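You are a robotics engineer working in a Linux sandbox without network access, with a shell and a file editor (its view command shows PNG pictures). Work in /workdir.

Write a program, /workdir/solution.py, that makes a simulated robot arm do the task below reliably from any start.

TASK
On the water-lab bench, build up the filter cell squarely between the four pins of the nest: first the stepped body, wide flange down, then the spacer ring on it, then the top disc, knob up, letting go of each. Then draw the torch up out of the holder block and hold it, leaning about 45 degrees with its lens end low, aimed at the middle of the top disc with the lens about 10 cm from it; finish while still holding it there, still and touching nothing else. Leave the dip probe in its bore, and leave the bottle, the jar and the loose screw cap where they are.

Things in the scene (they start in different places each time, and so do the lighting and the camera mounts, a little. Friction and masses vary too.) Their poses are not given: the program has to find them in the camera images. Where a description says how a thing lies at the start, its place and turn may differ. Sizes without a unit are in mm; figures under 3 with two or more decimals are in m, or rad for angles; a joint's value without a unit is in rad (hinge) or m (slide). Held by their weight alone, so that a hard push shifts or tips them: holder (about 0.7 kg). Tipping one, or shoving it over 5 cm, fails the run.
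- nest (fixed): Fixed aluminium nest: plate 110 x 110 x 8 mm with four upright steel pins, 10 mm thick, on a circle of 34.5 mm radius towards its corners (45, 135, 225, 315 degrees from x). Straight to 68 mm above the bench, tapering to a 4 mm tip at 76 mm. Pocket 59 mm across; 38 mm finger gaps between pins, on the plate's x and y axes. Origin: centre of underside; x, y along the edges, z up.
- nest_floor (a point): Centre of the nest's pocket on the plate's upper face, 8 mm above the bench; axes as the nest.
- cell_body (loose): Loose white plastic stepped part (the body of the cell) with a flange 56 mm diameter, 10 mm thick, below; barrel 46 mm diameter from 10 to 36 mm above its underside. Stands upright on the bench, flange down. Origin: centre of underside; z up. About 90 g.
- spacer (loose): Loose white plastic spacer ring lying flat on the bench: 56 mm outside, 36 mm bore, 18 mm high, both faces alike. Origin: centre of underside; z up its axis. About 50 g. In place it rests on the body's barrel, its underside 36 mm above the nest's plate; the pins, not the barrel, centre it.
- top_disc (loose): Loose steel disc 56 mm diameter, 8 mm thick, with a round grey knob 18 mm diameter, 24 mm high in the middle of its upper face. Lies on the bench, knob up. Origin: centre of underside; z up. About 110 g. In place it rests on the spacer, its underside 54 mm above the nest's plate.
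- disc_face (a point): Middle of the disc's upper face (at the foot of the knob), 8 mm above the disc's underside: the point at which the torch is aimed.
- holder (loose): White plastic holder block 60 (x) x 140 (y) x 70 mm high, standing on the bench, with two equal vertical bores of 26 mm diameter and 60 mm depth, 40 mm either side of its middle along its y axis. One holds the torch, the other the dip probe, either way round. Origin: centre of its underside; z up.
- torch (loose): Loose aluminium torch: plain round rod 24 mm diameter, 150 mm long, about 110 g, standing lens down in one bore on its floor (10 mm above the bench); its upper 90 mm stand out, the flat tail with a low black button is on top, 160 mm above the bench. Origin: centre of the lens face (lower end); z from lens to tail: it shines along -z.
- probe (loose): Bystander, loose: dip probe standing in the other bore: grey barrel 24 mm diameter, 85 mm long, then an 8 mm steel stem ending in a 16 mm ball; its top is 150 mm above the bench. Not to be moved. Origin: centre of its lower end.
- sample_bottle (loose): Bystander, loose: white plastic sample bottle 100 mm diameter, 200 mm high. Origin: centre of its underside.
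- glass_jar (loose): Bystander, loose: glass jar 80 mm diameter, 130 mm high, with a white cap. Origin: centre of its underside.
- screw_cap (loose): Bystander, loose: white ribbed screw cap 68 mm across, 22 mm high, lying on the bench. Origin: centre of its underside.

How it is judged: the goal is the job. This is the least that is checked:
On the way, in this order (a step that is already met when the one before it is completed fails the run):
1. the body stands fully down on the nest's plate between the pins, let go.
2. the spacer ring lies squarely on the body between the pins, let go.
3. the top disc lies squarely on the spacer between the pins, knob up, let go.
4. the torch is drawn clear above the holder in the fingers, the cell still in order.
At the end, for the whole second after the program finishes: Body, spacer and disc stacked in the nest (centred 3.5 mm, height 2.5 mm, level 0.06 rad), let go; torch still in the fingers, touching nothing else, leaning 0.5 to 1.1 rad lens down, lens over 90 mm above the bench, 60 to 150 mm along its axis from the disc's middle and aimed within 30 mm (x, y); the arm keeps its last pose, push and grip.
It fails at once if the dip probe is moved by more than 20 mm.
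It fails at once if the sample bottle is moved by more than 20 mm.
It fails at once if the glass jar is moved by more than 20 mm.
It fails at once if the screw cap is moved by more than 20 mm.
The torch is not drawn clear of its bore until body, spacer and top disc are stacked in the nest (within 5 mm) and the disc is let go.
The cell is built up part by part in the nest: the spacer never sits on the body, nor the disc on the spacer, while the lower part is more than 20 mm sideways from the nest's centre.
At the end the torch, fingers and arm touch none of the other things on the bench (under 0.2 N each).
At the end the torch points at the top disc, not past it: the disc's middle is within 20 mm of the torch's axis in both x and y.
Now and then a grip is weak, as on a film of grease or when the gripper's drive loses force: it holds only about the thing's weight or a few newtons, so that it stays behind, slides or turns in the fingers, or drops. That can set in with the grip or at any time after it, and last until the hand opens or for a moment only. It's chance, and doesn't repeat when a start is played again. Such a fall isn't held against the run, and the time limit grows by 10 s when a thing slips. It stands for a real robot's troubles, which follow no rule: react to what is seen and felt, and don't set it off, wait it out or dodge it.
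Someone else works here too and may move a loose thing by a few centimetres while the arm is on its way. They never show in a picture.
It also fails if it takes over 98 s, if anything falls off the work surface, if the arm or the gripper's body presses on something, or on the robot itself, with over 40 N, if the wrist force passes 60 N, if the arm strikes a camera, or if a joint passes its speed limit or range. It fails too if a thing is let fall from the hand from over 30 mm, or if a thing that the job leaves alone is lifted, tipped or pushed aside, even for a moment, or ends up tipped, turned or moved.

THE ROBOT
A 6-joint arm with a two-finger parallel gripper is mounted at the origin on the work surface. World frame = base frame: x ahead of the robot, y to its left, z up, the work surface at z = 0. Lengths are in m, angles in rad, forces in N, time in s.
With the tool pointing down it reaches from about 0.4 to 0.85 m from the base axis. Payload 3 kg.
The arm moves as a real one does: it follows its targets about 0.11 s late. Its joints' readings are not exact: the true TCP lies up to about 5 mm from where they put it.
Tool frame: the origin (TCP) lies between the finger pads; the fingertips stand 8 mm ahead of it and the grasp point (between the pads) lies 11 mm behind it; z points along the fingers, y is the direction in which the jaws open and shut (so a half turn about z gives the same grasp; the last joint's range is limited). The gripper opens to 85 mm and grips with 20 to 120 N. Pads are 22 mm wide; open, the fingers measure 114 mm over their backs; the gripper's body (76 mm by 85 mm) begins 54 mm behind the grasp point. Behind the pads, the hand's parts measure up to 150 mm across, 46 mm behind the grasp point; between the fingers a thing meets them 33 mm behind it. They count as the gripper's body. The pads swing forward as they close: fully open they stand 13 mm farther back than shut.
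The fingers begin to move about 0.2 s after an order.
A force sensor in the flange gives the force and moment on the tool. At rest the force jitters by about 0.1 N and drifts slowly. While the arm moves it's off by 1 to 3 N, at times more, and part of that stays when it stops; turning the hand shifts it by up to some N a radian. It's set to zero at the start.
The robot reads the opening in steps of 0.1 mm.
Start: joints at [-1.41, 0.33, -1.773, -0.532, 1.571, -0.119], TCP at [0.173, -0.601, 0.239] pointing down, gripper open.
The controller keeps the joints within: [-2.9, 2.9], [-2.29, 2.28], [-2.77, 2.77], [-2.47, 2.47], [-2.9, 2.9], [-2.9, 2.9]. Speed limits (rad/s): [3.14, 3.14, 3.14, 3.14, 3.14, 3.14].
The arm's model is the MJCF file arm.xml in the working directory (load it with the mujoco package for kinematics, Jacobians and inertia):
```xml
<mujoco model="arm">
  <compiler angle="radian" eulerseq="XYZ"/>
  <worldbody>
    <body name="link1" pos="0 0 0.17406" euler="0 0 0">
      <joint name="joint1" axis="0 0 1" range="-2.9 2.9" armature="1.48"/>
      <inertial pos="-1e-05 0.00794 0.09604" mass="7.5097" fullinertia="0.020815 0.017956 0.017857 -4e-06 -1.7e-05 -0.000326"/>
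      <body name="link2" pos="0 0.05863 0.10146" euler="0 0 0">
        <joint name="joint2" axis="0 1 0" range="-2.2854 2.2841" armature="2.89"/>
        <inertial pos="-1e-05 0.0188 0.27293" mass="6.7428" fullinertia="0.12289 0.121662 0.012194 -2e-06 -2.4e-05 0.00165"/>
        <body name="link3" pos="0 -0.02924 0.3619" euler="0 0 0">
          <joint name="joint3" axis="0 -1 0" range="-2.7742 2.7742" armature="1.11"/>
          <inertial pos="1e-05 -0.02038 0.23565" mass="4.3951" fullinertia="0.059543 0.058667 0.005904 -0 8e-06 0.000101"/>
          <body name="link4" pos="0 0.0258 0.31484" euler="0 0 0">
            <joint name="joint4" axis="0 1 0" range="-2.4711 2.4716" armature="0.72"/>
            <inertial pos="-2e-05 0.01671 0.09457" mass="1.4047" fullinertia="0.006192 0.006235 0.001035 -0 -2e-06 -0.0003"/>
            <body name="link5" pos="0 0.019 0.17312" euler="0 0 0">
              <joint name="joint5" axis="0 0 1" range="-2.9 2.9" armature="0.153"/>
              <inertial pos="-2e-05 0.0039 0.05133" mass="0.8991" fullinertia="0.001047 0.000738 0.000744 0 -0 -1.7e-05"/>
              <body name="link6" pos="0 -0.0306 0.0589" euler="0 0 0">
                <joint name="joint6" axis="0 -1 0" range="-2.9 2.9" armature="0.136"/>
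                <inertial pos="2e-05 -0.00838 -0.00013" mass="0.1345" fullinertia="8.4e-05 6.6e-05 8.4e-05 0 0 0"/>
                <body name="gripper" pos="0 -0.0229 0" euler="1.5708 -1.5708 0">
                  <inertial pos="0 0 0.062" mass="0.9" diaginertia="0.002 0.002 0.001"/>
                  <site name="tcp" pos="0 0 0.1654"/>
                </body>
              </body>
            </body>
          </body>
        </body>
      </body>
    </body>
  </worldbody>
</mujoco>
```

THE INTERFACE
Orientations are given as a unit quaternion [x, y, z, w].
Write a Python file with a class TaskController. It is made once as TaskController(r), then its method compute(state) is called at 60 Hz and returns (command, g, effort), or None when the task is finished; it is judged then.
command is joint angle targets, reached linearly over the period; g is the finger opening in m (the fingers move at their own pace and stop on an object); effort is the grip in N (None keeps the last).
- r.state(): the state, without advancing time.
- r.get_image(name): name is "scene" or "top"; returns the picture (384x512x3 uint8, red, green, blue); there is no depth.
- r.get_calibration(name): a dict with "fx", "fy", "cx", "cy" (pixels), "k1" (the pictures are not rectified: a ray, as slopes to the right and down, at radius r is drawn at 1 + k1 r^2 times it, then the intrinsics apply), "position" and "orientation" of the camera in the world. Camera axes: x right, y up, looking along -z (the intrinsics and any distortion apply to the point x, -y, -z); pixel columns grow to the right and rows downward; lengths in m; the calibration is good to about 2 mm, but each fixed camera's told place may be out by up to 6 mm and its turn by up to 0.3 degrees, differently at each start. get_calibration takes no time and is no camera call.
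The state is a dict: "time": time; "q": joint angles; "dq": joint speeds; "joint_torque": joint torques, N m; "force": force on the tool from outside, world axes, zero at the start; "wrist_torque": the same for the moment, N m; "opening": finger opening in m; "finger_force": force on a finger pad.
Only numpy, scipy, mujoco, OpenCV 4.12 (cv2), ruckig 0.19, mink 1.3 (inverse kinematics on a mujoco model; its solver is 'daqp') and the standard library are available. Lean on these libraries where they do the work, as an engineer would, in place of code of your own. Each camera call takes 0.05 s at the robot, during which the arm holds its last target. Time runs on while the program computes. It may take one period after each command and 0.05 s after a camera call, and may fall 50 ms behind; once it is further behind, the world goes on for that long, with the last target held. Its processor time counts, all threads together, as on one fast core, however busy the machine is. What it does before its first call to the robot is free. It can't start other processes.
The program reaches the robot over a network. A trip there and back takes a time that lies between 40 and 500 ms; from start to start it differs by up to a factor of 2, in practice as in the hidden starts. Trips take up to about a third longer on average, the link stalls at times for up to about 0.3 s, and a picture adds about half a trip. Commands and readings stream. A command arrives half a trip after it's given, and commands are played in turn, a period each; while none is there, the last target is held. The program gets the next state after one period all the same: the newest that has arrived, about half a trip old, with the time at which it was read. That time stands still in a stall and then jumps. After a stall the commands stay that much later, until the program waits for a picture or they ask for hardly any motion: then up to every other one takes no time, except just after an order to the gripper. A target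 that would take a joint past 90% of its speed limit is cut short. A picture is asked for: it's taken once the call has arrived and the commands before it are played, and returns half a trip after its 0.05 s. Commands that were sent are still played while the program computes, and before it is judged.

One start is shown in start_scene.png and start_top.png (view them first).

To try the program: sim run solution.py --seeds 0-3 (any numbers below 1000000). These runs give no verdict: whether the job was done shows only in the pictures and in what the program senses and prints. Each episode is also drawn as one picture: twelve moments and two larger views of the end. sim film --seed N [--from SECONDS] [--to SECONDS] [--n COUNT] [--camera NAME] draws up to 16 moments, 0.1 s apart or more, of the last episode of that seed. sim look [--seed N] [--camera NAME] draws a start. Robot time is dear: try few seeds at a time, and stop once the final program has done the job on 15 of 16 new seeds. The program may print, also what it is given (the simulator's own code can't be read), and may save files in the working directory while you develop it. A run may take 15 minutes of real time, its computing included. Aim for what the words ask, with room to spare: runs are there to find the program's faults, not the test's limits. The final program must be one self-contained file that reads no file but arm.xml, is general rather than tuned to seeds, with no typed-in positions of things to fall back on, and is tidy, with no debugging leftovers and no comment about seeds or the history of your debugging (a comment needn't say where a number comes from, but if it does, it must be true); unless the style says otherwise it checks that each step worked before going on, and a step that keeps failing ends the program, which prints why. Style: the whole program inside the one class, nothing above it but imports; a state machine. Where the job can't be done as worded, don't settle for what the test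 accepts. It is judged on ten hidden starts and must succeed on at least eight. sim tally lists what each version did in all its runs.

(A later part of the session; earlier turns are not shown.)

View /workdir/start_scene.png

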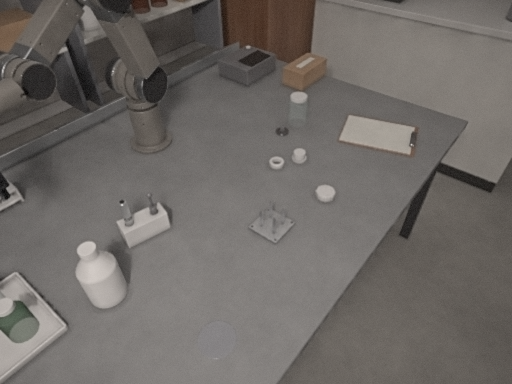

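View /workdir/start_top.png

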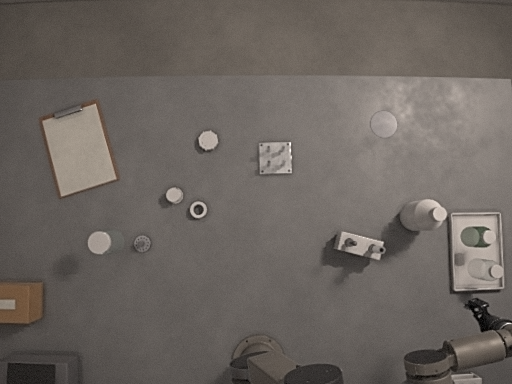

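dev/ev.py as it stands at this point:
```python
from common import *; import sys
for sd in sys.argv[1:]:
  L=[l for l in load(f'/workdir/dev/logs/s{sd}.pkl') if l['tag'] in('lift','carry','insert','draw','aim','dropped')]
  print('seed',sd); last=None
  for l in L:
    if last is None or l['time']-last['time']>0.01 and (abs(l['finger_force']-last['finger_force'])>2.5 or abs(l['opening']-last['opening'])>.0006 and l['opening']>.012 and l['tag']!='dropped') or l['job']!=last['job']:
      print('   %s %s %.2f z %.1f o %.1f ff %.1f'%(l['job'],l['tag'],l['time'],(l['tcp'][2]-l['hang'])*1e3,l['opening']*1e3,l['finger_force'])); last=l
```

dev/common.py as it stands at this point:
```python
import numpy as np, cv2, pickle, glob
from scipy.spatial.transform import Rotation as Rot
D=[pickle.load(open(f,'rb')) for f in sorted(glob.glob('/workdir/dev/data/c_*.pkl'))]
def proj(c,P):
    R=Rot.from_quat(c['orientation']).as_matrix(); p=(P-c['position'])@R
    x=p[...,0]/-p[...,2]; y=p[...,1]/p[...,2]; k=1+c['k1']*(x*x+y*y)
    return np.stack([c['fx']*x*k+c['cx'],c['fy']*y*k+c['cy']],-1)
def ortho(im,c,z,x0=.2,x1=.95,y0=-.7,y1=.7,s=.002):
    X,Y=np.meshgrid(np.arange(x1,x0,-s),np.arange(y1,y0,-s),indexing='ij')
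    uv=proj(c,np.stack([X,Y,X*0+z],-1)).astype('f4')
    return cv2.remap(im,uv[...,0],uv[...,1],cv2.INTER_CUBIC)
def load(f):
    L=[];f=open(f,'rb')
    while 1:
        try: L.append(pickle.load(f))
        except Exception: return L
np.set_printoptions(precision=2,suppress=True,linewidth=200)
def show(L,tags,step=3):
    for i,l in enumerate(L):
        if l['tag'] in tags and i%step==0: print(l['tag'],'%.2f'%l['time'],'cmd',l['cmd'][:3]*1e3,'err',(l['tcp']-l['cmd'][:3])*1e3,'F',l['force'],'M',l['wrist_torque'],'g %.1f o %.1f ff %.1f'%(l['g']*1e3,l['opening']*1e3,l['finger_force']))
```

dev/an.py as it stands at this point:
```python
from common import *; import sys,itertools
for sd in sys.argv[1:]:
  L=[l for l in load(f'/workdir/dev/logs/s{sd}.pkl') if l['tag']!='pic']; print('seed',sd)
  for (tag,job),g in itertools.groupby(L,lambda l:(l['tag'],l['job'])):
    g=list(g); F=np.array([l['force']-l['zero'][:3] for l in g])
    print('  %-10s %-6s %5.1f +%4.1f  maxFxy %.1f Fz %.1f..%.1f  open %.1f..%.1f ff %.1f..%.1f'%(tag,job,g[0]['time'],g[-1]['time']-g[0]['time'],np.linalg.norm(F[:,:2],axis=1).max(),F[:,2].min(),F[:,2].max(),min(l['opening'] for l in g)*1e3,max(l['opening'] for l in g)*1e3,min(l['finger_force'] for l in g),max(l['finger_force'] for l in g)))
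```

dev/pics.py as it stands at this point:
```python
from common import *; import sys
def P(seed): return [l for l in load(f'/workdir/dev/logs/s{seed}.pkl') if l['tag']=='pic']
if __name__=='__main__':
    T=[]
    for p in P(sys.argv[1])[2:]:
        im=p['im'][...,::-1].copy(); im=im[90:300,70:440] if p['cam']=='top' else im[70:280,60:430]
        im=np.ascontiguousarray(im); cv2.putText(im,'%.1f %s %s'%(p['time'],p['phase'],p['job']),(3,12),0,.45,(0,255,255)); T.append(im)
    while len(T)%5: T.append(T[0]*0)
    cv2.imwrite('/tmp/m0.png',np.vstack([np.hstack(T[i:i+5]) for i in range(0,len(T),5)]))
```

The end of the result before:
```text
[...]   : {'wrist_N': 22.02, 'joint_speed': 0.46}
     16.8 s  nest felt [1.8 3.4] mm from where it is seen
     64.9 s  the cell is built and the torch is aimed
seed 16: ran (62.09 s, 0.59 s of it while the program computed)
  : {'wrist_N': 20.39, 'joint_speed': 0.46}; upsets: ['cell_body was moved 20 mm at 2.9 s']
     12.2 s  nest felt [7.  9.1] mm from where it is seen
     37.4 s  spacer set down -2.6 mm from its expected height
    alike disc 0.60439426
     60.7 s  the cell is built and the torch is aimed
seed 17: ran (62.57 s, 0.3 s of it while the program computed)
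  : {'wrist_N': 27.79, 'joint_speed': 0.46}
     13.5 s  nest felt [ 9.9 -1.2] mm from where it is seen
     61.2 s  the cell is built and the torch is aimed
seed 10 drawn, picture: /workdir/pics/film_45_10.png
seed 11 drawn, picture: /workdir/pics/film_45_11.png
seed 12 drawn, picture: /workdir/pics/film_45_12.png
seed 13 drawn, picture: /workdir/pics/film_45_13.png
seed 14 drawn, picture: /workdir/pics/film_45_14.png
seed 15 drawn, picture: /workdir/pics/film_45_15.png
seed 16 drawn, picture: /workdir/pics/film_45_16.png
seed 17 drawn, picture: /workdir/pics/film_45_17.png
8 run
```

```bash
cd /workdir/dev; python ev.py 10 11 12 13 14 15 16 17 | grep -v " z -\?0.0 o.*ff 2[012]" | grep -v "z 10.0 o 23.4 ff \(19\|2\)"; python an.py 13 14| grep -v -e survey -e done; cat > fin.py <<'E'
from common import *; import sys
T=[]
for sd in sys.argv[1:]:
    P=[l for l in load(f'logs/s{sd}.pkl') if l['tag']=='pic'][-2:]; row=[]
    for p in P:
        c=np.r_[(p['places']['nest'][:2]*.6+p['cmd'][:2]*.4),.12]; u=proj(p['cal'],c).astype(int)
        im=cv2.getRectSubPix(p['im'][...,::-1].copy(),(120,100),(float(u[0]),float(u[1]))); im=cv2.resize(im,None,fx=2.6,fy=2.6,interpolation=cv2.INTER_CUBIC)
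        cv2.putText(im,sd,(3,14),0,.5,(0,255,255)); row.append(im)
    T.append(np.hstack(row))
while len(T)%3: T.append(T[0]*0)
cv2.imwrite('/tmp/m0.png',np.vstack([np.hstack(T[i:i+3]) for i in range(0,len(T),3)]))
E
python fin.py 3 4 5 6 7 8 9 10 11 12 13 14 15 16 17
```

View /tmp/m0.png

```text
seed 10
   torch lift 58.96 z 10.0 o 23.7 ff 9.7
   torch lift 58.98 z 10.0 o 23.7 ff 6.9
   torch lift 59.01 z 10.0 o 23.9 ff 3.7
   torch lift 59.24 z 11.8 o 23.6 ff 23.9
   torch lift 59.26 z 12.2 o 23.4 ff 19.7
seed 11
seed 12
seed 13
seed 14
   body lift 20.53 z -0.3 o 45.7 ff 3.8
   body lift 22.21 z -1.1 o 46.0 ff 0.6
   body lift 22.23 z -1.2 o 49.3 ff 0.0
   body lift 22.27 z -1.2 o 55.2 ff 0.0
   body lift 22.30 z -1.2 o 58.9 ff 0.0
   body lift 22.32 z -1.2 o 61.3 ff 0.0
   body lift 22.33 z -1.2 o 63.8 ff 0.0
   body lift 22.35 z -1.2 o 66.2 ff 0.0
   body lift 22.37 z -1.2 o 68.4 ff 0.0
   body lift 22.38 z -1.2 o 70.9 ff 0.0
   body lift 22.40 z -1.2 o 73.1 ff 0.0
   body lift 22.42 z -1.2 o 75.0 ff 0.0
   body lift 22.44 z -1.2 o 75.8 ff 0.0
   disc lift 53.98 z -0.1 o 17.3 ff 11.1
   disc lift 54.23 z 2.4 o 17.5 ff 8.6
   disc lift 54.98 z 4.1 o 17.3 ff 11.1
   disc lift 55.67 z -1.2 o 17.9 ff 2.1
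   disc lift 55.69 z -1.3 o 21.0 ff 0.0
   disc lift 55.71 z -1.3 o 23.4 ff 0.0
   disc lift 55.73 z -1.3 o 25.8 ff 0.0
   disc lift 55.75 z -1.3 o 29.5 ff 0.0
   disc lift 55.77 z -1.3 o 33.2 ff 0.0
   disc lift 55.79 z -1.2 o 35.8 ff 0.0
   disc lift 55.81 z -1.1 o 38.2 ff 0.0
   disc lift 55.83 z -1.0 o 40.8 ff 0.0
   disc lift 55.84 z -0.9 o 43.2 ff 0.0
   disc lift 55.86 z -0.8 o 45.7 ff 0.0
   disc lift 55.88 z -0.8 o 48.1 ff 0.0
   disc lift 55.90 z -0.7 o 49.7 ff 0.0
seed 15
seed 16
   spacer insert 34.58 z 64.3 o 54.1 ff 16.1
   spacer insert 34.62 z 63.3 o 54.0 ff 26.2
   spacer insert 34.64 z 62.5 o 54.0 ff 23.7
   spacer insert 34.66 z 62.0 o 54.4 ff 10.3
   spacer insert 34.72 z 60.2 o 54.4 ff 7.4
seed 17
seed 13
  touch_nest body     0.0 +16.6  maxFxy 30.3 Fz -2.1..27.6  open 60.4..85.3 ff 0.0..15.2
  look       body    16.6 + 1.4  maxFxy 2.6 Fz -1.7..2.0  open 76.0..85.1 ff 0.0..0.0
  grasp      body    18.2 + 3.8  maxFxy 2.7 Fz -1.8..4.8  open 45.2..76.0 ff 0.0..20.3
  lift       body    22.0 + 0.6  maxFxy 0.9 Fz -1.7..3.2  open 45.2..45.2 ff 20.3..20.7
  carry      body    22.6 + 2.5  maxFxy 4.2 Fz -4.1..0.6  open 45.2..45.2 ff 20.6..20.7
  insert     body    25.1 + 5.9  maxFxy 14.5 Fz -0.7..13.0  open 45.2..45.2 ff 20.7..21.8
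  release    body    31.0 + 1.2  maxFxy 14.5 Fz -1.8..24.4  open 45.2..60.1 ff 0.0..22.7
  look       spacer  32.2 + 1.3  maxFxy 2.7 Fz -0.7..2.9  open 60.1..79.9 ff 0.0..0.0
  grasp      spacer  33.5 + 3.5  maxFxy 2.5 Fz -1.4..11.6  open 55.7..79.9 ff 0.0..20.4
  lift       spacer  37.0 + 0.5  maxFxy 2.0 Fz -2.8..5.1  open 55.5..55.7 ff 20.3..21.6
  carry      spacer  37.5 + 2.9  maxFxy 4.2 Fz -2.8..1.4  open 55.5..55.5 ff 21.3..21.4
  insert     spacer  40.5 + 4.4  maxFxy 14.6 Fz -0.7..13.6  open 55.5..55.5 ff 21.4..22.4
  release    spacer  44.9 + 1.0  maxFxy 11.6 Fz -1.8..18.8  open 55.5..70.0 ff 0.0..22.7
  look       disc    45.9 + 1.2  maxFxy 2.7 Fz -1.1..1.9  open 50.0..70.0 ff 0.0..0.0
  grasp      disc    47.1 + 3.2  maxFxy 4.6 Fz -0.9..3.3  open 16.9..50.0 ff 0.0..21.8
  lift       disc    50.3 + 0.6  maxFxy 1.9 Fz -1.2..6.4  open 16.9..16.9 ff 21.5..22.1
  carry      disc    50.9 + 2.4  maxFxy 2.5 Fz -3.2..1.3  open 16.9..16.9 ff 21.5..21.5
  insert     disc    53.3 + 3.3  maxFxy 10.4 Fz -0.8..10.8  open 16.9..16.9 ff 21.5..22.4
  release    disc    56.6 + 0.9  maxFxy 8.2 Fz -1.7..27.8  open 16.9..31.9 ff 0.0..23.8
  look       torch   57.5 + 1.0  maxFxy 2.1 Fz -0.2..2.3  open 31.9..54.0 ff 0.0..0.0
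  grasp      torch   58.5 + 3.7  maxFxy 3.1 Fz -1.1..2.5  open 23.4..54.0 ff 0.0..21.8
  lift       torch   62.2 + 0.6  maxFxy 2.1 Fz -2.7..1.1  open 23.4..23.4 ff 21.6..21.8
  draw       torch   62.8 + 2.1  maxFxy 2.3 Fz -3.1..0.6  open 23.4..23.4 ff 21.4..21.6
  aim        torch   65.0 + 2.3  maxFxy 3.1 Fz -4.3..1.5  open 23.4..23.4 ff 21.5..21.6
seed 14
  touch_nest body     0.0 +15.3  maxFxy 15.3 Fz -3.0..5.4  open 58.5..85.3 ff 0.0..7.4
  look       body    15.3 + 1.4  maxFxy 4.1 Fz -1.8..1.2  open 76.0..85.1 ff 0.0..0.0
  grasp      body    16.8 + 3.6  maxFxy 4.1 Fz -1.4..11.8  open 45.2..76.0 ff 0.0..21.4
  lift       body    20.3 + 2.6  maxFxy 2.0 Fz -2.1..3.1  open 45.2..76.0 ff 0.0..20.6
  look       body    22.9 + 0.7  maxFxy 1.6 Fz -1.2..1.3  open 76.0..76.0 ff 0.0..0.0
  grasp      body    23.7 + 3.0  maxFxy 2.9 Fz -1.1..11.3  open 45.2..76.0 ff 0.0..21.6
  lift       body    26.7 + 0.4  maxFxy 1.5 Fz -1.3..3.3  open 45.2..45.2 ff 20.4..20.7
  carry      body    27.2 + 2.6  maxFxy 3.0 Fz -2.3..1.6  open 45.2..45.2 ff 20.7..20.7
  insert     body    29.8 + 6.3  maxFxy 2.4 Fz -0.7..5.1  open 45.2..45.2 ff 20.7..21.1
  release    body    36.0 + 1.2  maxFxy 2.0 Fz -0.9..9.1  open 45.2..60.1 ff 0.0..21.5
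  look       spacer  37.2 + 0.9  maxFxy 2.7 Fz 0.1..2.1  open 60.1..79.9 ff 0.0..0.0
  grasp      spacer  38.1 + 3.3  maxFxy 2.9 Fz -1.0..2.3  open 54.1..79.9 ff 0.0..22.3
  lift       spacer  41.5 + 0.5  maxFxy 1.6 Fz -1.6..0.1  open 54.1..54.1 ff 22.3..22.3
  carry      spacer  42.0 + 2.3  maxFxy 2.7 Fz -2.3..1.5  open 54.1..54.1 ff 22.3..22.3
  insert     spacer  44.3 + 4.6  maxFxy 1.6 Fz -0.6..5.3  open 54.1..54.1 ff 22.3..22.8
  release    spacer  48.9 + 1.0  maxFxy 1.7 Fz -0.7..9.0  open 54.1..70.0 ff 0.0..23.1
  look       disc    50.0 + 0.8  maxFxy 3.2 Fz -0.5..2.3  open 50.0..70.0 ff 0.0..0.0
  grasp      disc    50.8 + 3.1  maxFxy 2.5 Fz -0.5..4.7  open 16.9..50.0 ff 0.0..21.8
  lift       disc    53.8 + 2.5  maxFxy 1.4 Fz -2.1..2.4  open 16.9..50.0 ff 0.0..21.6
  look       disc    56.4 + 0.7  maxFxy 2.6 Fz -0.8..2.2  open 50.0..50.0 ff 0.0..0.0
  grasp      disc    57.1 + 3.3  maxFxy 2.6 Fz -1.6..7.6  open 16.9..50.0 ff 0.0..22.2
  lift       disc    60.5 + 0.4  maxFxy 1.5 Fz -3.5..6.1  open 16.9..16.9 ff 21.6..22.2
  carry      disc    60.9 + 2.0  maxFxy 2.4 Fz -3.8..1.1  open 16.9..16.9 ff 21.6..21.6
  insert     disc    62.9 + 3.2  maxFxy 2.2 Fz -0.6..6.6  open 16.9..16.9 ff 21.6..22.2
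  release    disc    66.2 + 0.8  maxFxy 2.9 Fz 0.3..10.1  open 16.9..31.9 ff 0.0..22.5
  look       torch   67.0 + 0.9  maxFxy 1.9 Fz 0.0..2.4  open 31.9..54.0 ff 0.0..0.0
  grasp      torch   68.0 + 3.5  maxFxy 3.0 Fz -1.3..2.5  open 23.4..54.0 ff 0.0..21.5
  lift       torch   71.5 + 0.7  maxFxy 2.5 Fz -3.1..4.1  open 23.4..23.4 ff 21.1..21.7
  draw       torch   72.2 + 2.1  maxFxy 2.2 Fz -2.5..0.8  open 23.4..23.4 ff 21.1..21.1
  aim        torch   74.3 + 2.3  maxFxy 2.9 Fz -2.3..3.7  open 23.4..23.4 ff 21.1..21.2
```

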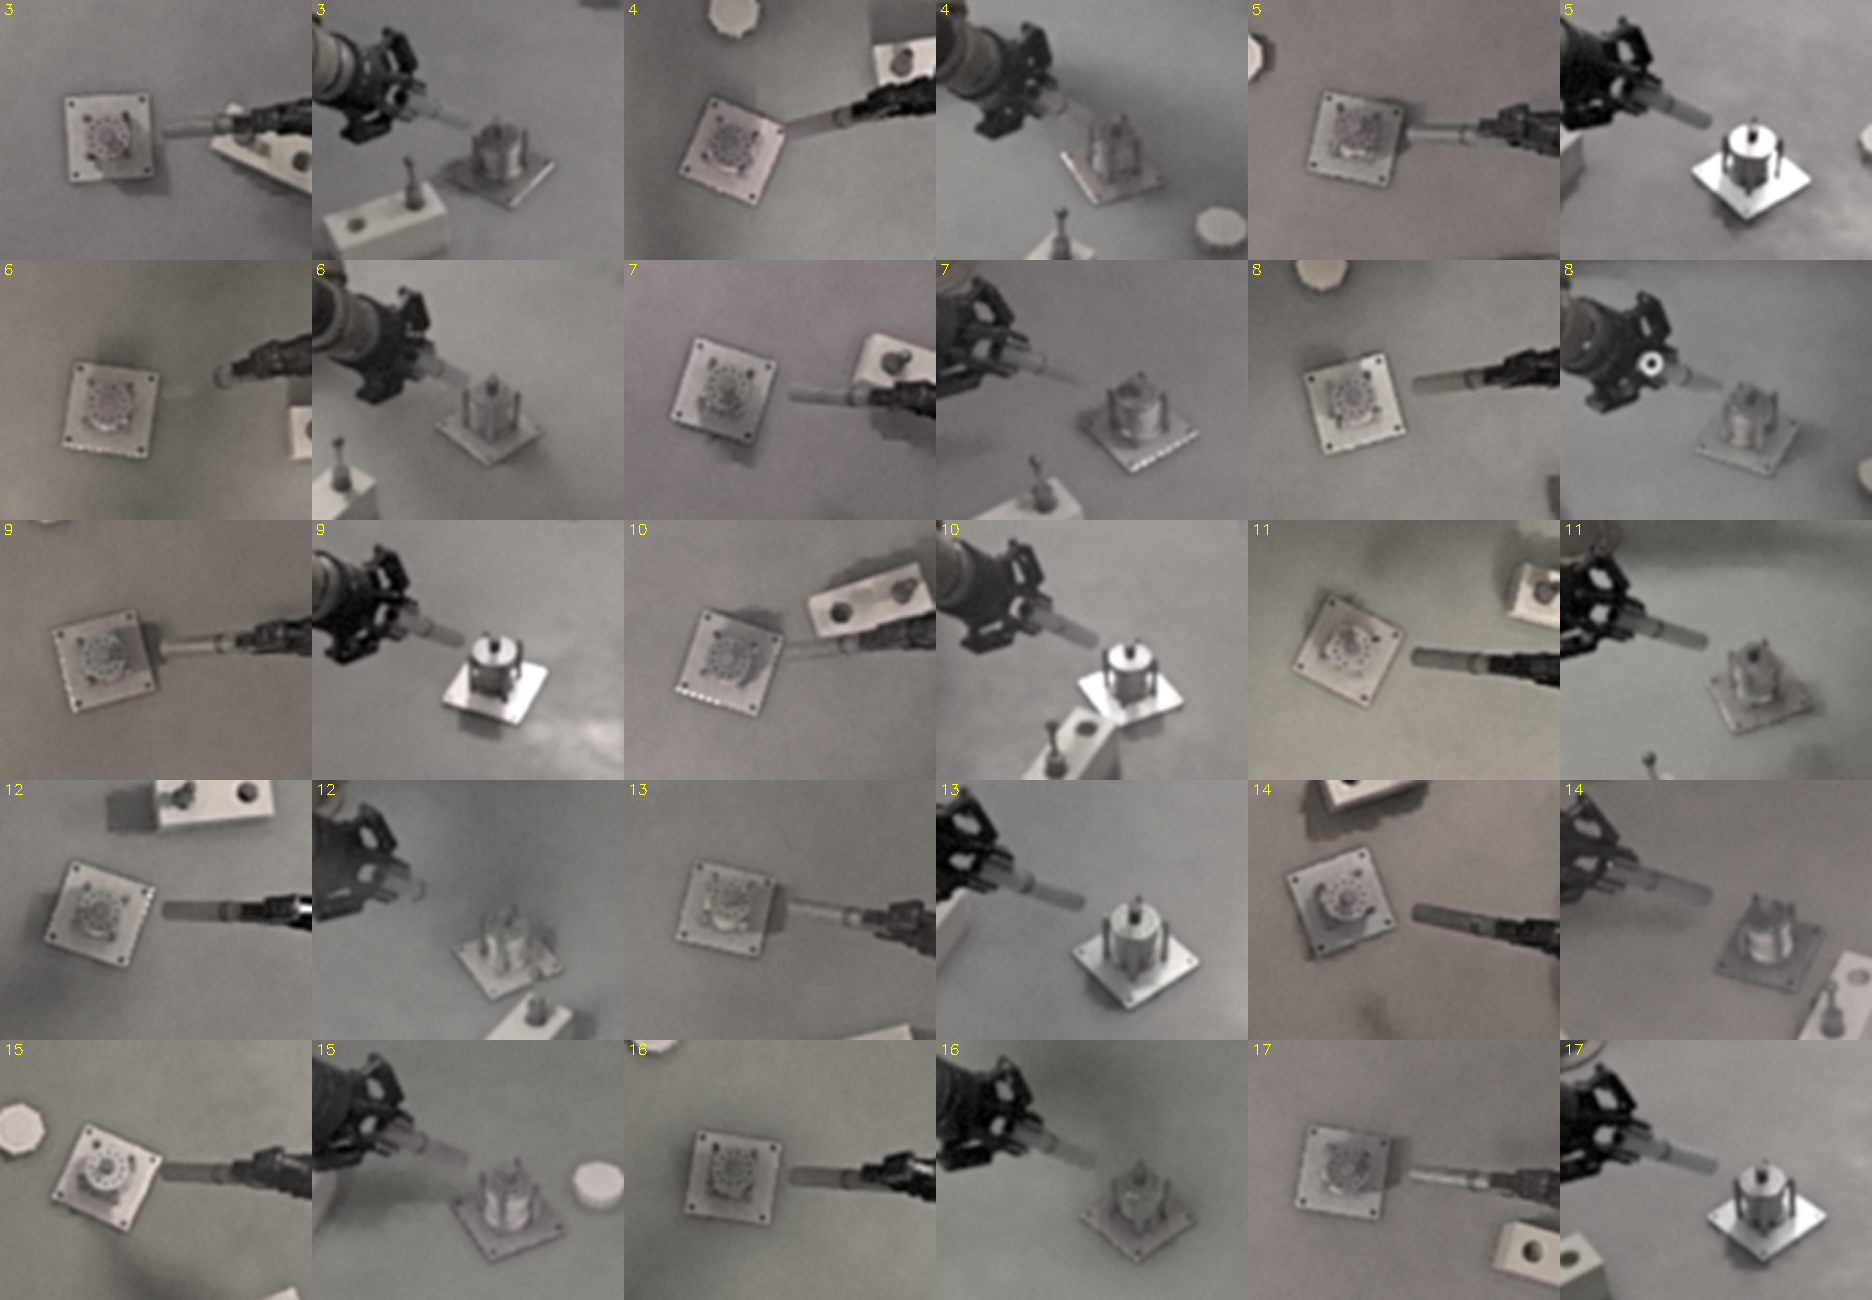

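```bash
cd /workdir/dev; cat > ins.py <<'E'
from common import *; import sys
for sd in sys.argv[1:]:
  A=load(f'logs/s{sd}.pkl'); L=[l for l in A if l['tag']=='insert']; p=[l for l in A if l['tag']=='pic'][-1]; n=p['places']['nest'][:2]+p['shift']; out=''
  for job in ('body','spacer','disc'):
    g=[l for l in L if l['job']==job]
    if not g: continue
    y=g[0]['cmd'][3]; R=np.array([[np.cos(y),np.sin(y)],[-np.sin(y),np.cos(y)]])
    h=[l for l in g if l['tcp'][2]>g[-1]['tcp'][2]+.0015]
    F=np.array([R@(l['force']-l['zero'][:3])[:2] for l in h]); k=np.linalg.norm(F,axis=1).argmax()
    out+=' | %s yaw %.2f F %s end %s'%(job[:2],y,F[k].round(0),(R@(g[-1]['tcp'][:2]-n)*1e3).round(1))
  print(sd,out)
E
python ins.py 3 4 5 6 7 8 9 10 11 12 13 14 15 16 17; python - <<'E'
from common import *
for sd in (13,):
  L=[l for l in load(f'logs/s{sd}.pkl') if l['tag'] in('touch_nest',)]
  for i,l in enumerate(L):
    if i%2==0 and (l['finger_force']>0 or L[min(i+4,len(L)-1)]['finger_force']>0): print('%.2f'%l['time'],l['cmd'][:2]*1e3,l['cmd'][3].round(2),(l['tcp']-l['cmd'][:3])*1e3,(l['force']-l['zero'][:3]).round(1),(l['wrist_torque']-l['zero'][3:]).round(2),'g %.1f o %.1f ff %.1f'%(l['g']*1e3,l['opening']*1e3,l['finger_force']))
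E
```

```text
3  | bo yaw 0.08 F [ 2. -1.] end [ 0.2 -0.2] | sp yaw 0.08 F [11. -1.] end [-0.1 -0.8] | di yaw 0.08 F [0. 1.] end [ 0.2 -0.1]
4  | bo yaw 1.14 F [ 1. -1.] end [-0.2  0.2] | sp yaw 1.14 F [ 0. -1.] end [0.1 0.2] | di yaw 1.14 F [-1. -0.] end [ 0.3 -0.3]
5  | bo yaw 1.35 F [ 2. -1.] end [-0.   0.8] | sp yaw 1.35 F [ 1. -1.] end [-0.1  0.1] | di yaw 1.35 F [-1.  0.] end [-0.1 -0.3]
6  | bo yaw 1.44 F [0. 1.] end [0.1 0.5] | sp yaw 1.44 F [-0. -1.] end [-0.3  0.1] | di yaw 1.44 F [-1. -1.] end [ 0.2 -0.2]
7  | bo yaw 1.30 F [-1. -2.] end [-0.  -0.1] | sp yaw 1.30 F [ 0. -1.] end [0.  0.3] | di yaw 1.30 F [0. 1.] end [-0.  -0.3]
8  | bo yaw 0.29 F [ 8. -3.] end [-0.4  0. ] | sp yaw 0.29 F [0. 1.] end [-0.3 -0.4] | di yaw 0.29 F [0. 1.] end [ 0.2 -0.1]
9  | bo yaw 0.27 F [ 7. -7.] end [-0.5  0.2] | sp yaw 0.27 F [-1.  2.] end [-0.   0.3] | di yaw 0.27 F [-0.  1.] end [ 0.2 -0. ]
10  | bo yaw 1.22 F [ 0. -1.] end [ 0.2 -0.1] | sp yaw 1.22 F [-1. -1.] end [-0.1 -0.2] | di yaw 1.22 F [ 0. -1.] end [-0.1 -0.3]
11  | bo yaw 1.09 F [-3. -3.] end [-0.6 -0.6] | sp yaw 1.09 F [-1. -0.] end [-0.4 -0.3] | di yaw 1.09 F [1. 0.] end [-0.4 -0.3]
12  | bo yaw 1.25 F [-1. -0.] end [ 0.2 -0.2] | sp yaw 1.25 F [-2. -1.] end [-0.1 -0.1] | di yaw 1.25 F [-1.  1.] end [ 0.  -0.3]
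13  | bo yaw -0.24 F [10.  3.] end [ 0.4 -0.5] | sp yaw -0.24 F [ 9. 10.] end [-0.2  0.1] | di yaw -0.24 F [ 4. -2.] end [ 0.2 -0.4]
14  | bo yaw 0.37 F [ 1. -2.] end [0.3 0.1] | sp yaw 0.37 F [ 1. -1.] end [-0.1  0.1] | di yaw 0.37 F [-1.  1.] end [ 0.1 -0.3]
15  | bo yaw 1.11 F [ 1. -2.] end [0.1 0.7] | sp yaw 1.11 F [1. 1.] end [0.3 0.3] | di yaw 1.11 F [-1.  1.] end [ 0.2 -0.2]
16  | bo yaw 1.42 F [-0. -2.] end [-0.2  0.9] | sp yaw 1.42 F [2. 1.] end [-0.2  0.4] | di yaw 1.42 F [ 1. -1.] end [-0.1 -0.2]
17  | bo yaw -0.13 F [ 7. -1.] end [ 2.5 -0.5] | sp yaw -0.13 F [-1.  0.] end [-0.1  0. ] | di yaw -0.13 F [ 5. -0.] end [ 0.3 -0.1]
8.61 [ 720.69 -110.84] -0.24 [-0.04  0.16 -0.07] [-0.2 -0.  -0.4] [ 0.   -0.01  0.01] g 60.5 o 62.9 ff 0.0
8.63 [ 720.69 -110.84] -0.24 [-0.04  0.16 -0.07] [-0.  -0.   0.2] [-0.    0.   -0.01] g 60.3 o 62.8 ff 0.0
8.67 [ 720.69 -110.84] -0.24 [-0.04  0.16 -0.07] [ 0.2 -0.1 -0. ] [-0.01 -0.01 -0.01] g 60.1 o 62.6 ff 0.0
8.71 [ 720.69 -110.84] -0.24 [-0.04  0.12 -0.06] [-1.1 -1.5  1.8] [-0.28  0.18 -0.01] g 85.0 o 62.3 ff 0.8
8.76 [ 720.69 -110.84] -0.24 [-0.06 -0.01 -0.07] [-0.4 -1.1  0.8] [-0.11  0.03  0.01] g 85.0 o 62.2 ff 0.3
8.78 [ 720.69 -110.84] -0.24 [-0.06 -0.02 -0.06] [-0.3 -1.2  1.1] [-0.22  0.08  0.  ] g 85.0 o 62.1 ff 0.6
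8.82 [ 720.69 -110.84] -0.24 [-0.06 -0.07 -0.05] [-1.1 -3.2  2.4] [-0.51  0.21  0.  ] g 85.0 o 61.9 ff 1.3
8.85 [ 720.69 -110.84] -0.24 [-0.06 -0.1  -0.04] [-1.8 -4.1  3.8] [-0.79  0.41 -0.  ] g 85.0 o 61.8 ff 2.1
8.88 [ 720.69 -110.84] -0.24 [-0.06 -0.14 -0.02] [-3.6 -5.6  5.4] [-1.16  0.64 -0.02] g 85.0 o 61.6 ff 3.1
8.91 [ 720.69 -110.84] -0.24 [-0.06 -0.17 -0.01] [-4.5 -7.3  7.2] [-1.47  0.84 -0.04] g 85.0 o 61.5 ff 3.9
8.96 [ 720.69 -110.84] -0.24 [-0.08 -0.29  0.  ] [-4.6 -7.3  8.2] [-1.47  0.89 -0.04] g 85.0 o 61.2 ff 3.9
8.98 [ 720.69 -110.84] -0.24 [-0.09 -0.34  0.01] [-3.9 -7.5  8.2] [-1.56  0.83 -0.02] g 85.0 o 61.1 ff 4.1
9.02 [ 720.69 -110.84] -0.24 [-0.11 -0.44  0.02] [-3.8 -8.2  9.3] [-1.69  0.93 -0.04] g 85.0 o 60.9 ff 4.4
9.04 [ 720.69 -110.84] -0.24 [-0.11 -0.51  0.03] [-4.7 -8.5 10.7] [-1.82  1.04 -0.06] g 85.0 o 60.8 ff 4.7
9.07 [ 720.69 -110.84] -0.24 [-0.13 -0.58  0.04] [-3.8 -9.4 10.2] [-1.96  0.91 -0.02] g 85.0 o 60.6 ff 5.0
9.12 [ 720.69 -110.84] -0.24 [-0.15 -0.69  0.05] [-4.9 -9.7 11.9] [-2.05  1.05 -0.03] g 85.0 o 60.4 ff 5.2
15.93 [702.46 -82.86] 1.33 [-0.04  0.09 -0.05] [ 0.1 -0.2 -0. ] [-0.   -0.   -0.01] g 64.5 o 67.0 ff 0.0
15.96 [702.46 -82.86] 1.33 [-0.04  0.09 -0.05] [ 0.1  0.1 -0.1] [0.   0.01 0.  ] g 64.5 o 67.0 ff 0.0
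15.98 [702.46 -82.86] 1.33 [-0.04  0.1  -0.05] [-0.2 -0.1 -0.1] [-0.  0.  0.] g 64.4 o 66.9 ff 0.0
16.01 [702.46 -82.86] 1.33 [-0.04  0.1  -0.05] [-1.4  0.2  1.1] [ 0.06  0.27 -0.01] g 85.0 o 66.7 ff 0.6
16.03 [702.46 -82.86] 1.33 [-0.03  0.09 -0.04] [-3.2  0.7  3.4] [0.14 0.68 0.01] g 85.0 o 66.6 ff 1.7
16.08 [702.46 -82.86] 1.33 [-0.04  0.1  -0.04] [-7.8  1.5  7.4] [0.34 1.62 0.01] g 85.0 o 66.5 ff 3.9
16.12 [702.46 -82.86] 1.33 [-0.04  0.1  -0.03] [-12.    2.2  11.5] [0.52 2.49 0.01] g 85.0 o 66.2 ff 6.0
16.15 [702.46 -82.86] 1.33 [-0.04  0.1  -0.02] [-15.9   3.4  15.7] [0.69 3.42 0.01] g 85.0 o 66.0 ff 8.2
16.19 [702.46 -82.86] 1.33 [-0.04  0.12 -0.02] [-22.1   4.   20.8] [0.85 4.73 0.01] g 85.0 o 65.9 ff 11.4
16.22 [702.46 -82.86] 1.33 [-0.04  0.12 -0.01] [-25.9   4.4  23.8] [0.96 5.46 0.04] g 85.0 o 65.7 ff 13.1
16.26 [702.46 -82.86] 1.33 [-0.05  0.13 -0.01] [-29.8   4.7  27.4] [1.02 6.28 0.06] g 85.0 o 65.7 ff 15.2
16.28 [702.46 -82.86] 1.33 [-0.05  0.13 -0.01] [-29.8   4.5  27. ] [1.04 6.29 0.06] g 85.0 o 65.7 ff 15.1
16.32 [702.46 -82.86] 1.33 [-0.05  0.13 -0.01] [-29.8   5.   27.4] [1.05 6.28 0.04] g 85.0 o 65.7 ff 15.1
16.34 [702.46 -82.86] 1.33 [-0.05  0.13 -0.01] [-30.    4.5  27.5] [1.04 6.29 0.06] g 85.0 o 65.7 ff 15.1
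16.37 [702.46 -82.86] 1.33 [-0.05  0.13 -0.01] [-29.8   4.3  27.6] [1.04 6.28 0.05] g 85.0 o 65.7 ff 15.1
16.41 [702.46 -82.86] 1.33 [-0.05  0.13 -0.01] [-29.7   4.6  27.3] [1.03 6.28 0.07] g 85.0 o 65.7 ff 15.1
16.45 [702.46 -82.86] 1.33 [-0.05  0.13 -0.01] [-29.9   4.7  27.1] [1.04 6.3  0.06] g 85.0 o 65.7 ff 15.1
16.48 [702.46 -82.86] 1.33 [-0.05  0.13 -0.01] [-30.    4.5  27.2] [1.03 6.28 0.06] g 85.0 o 65.7 ff 15.1
16.51 [702.46 -82.86] 1.33 [-0.05  0.13 -0.01] [-29.9   4.9  27.6] [1.04 6.29 0.06] g 85.0 o 65.7 ff 15.1
```

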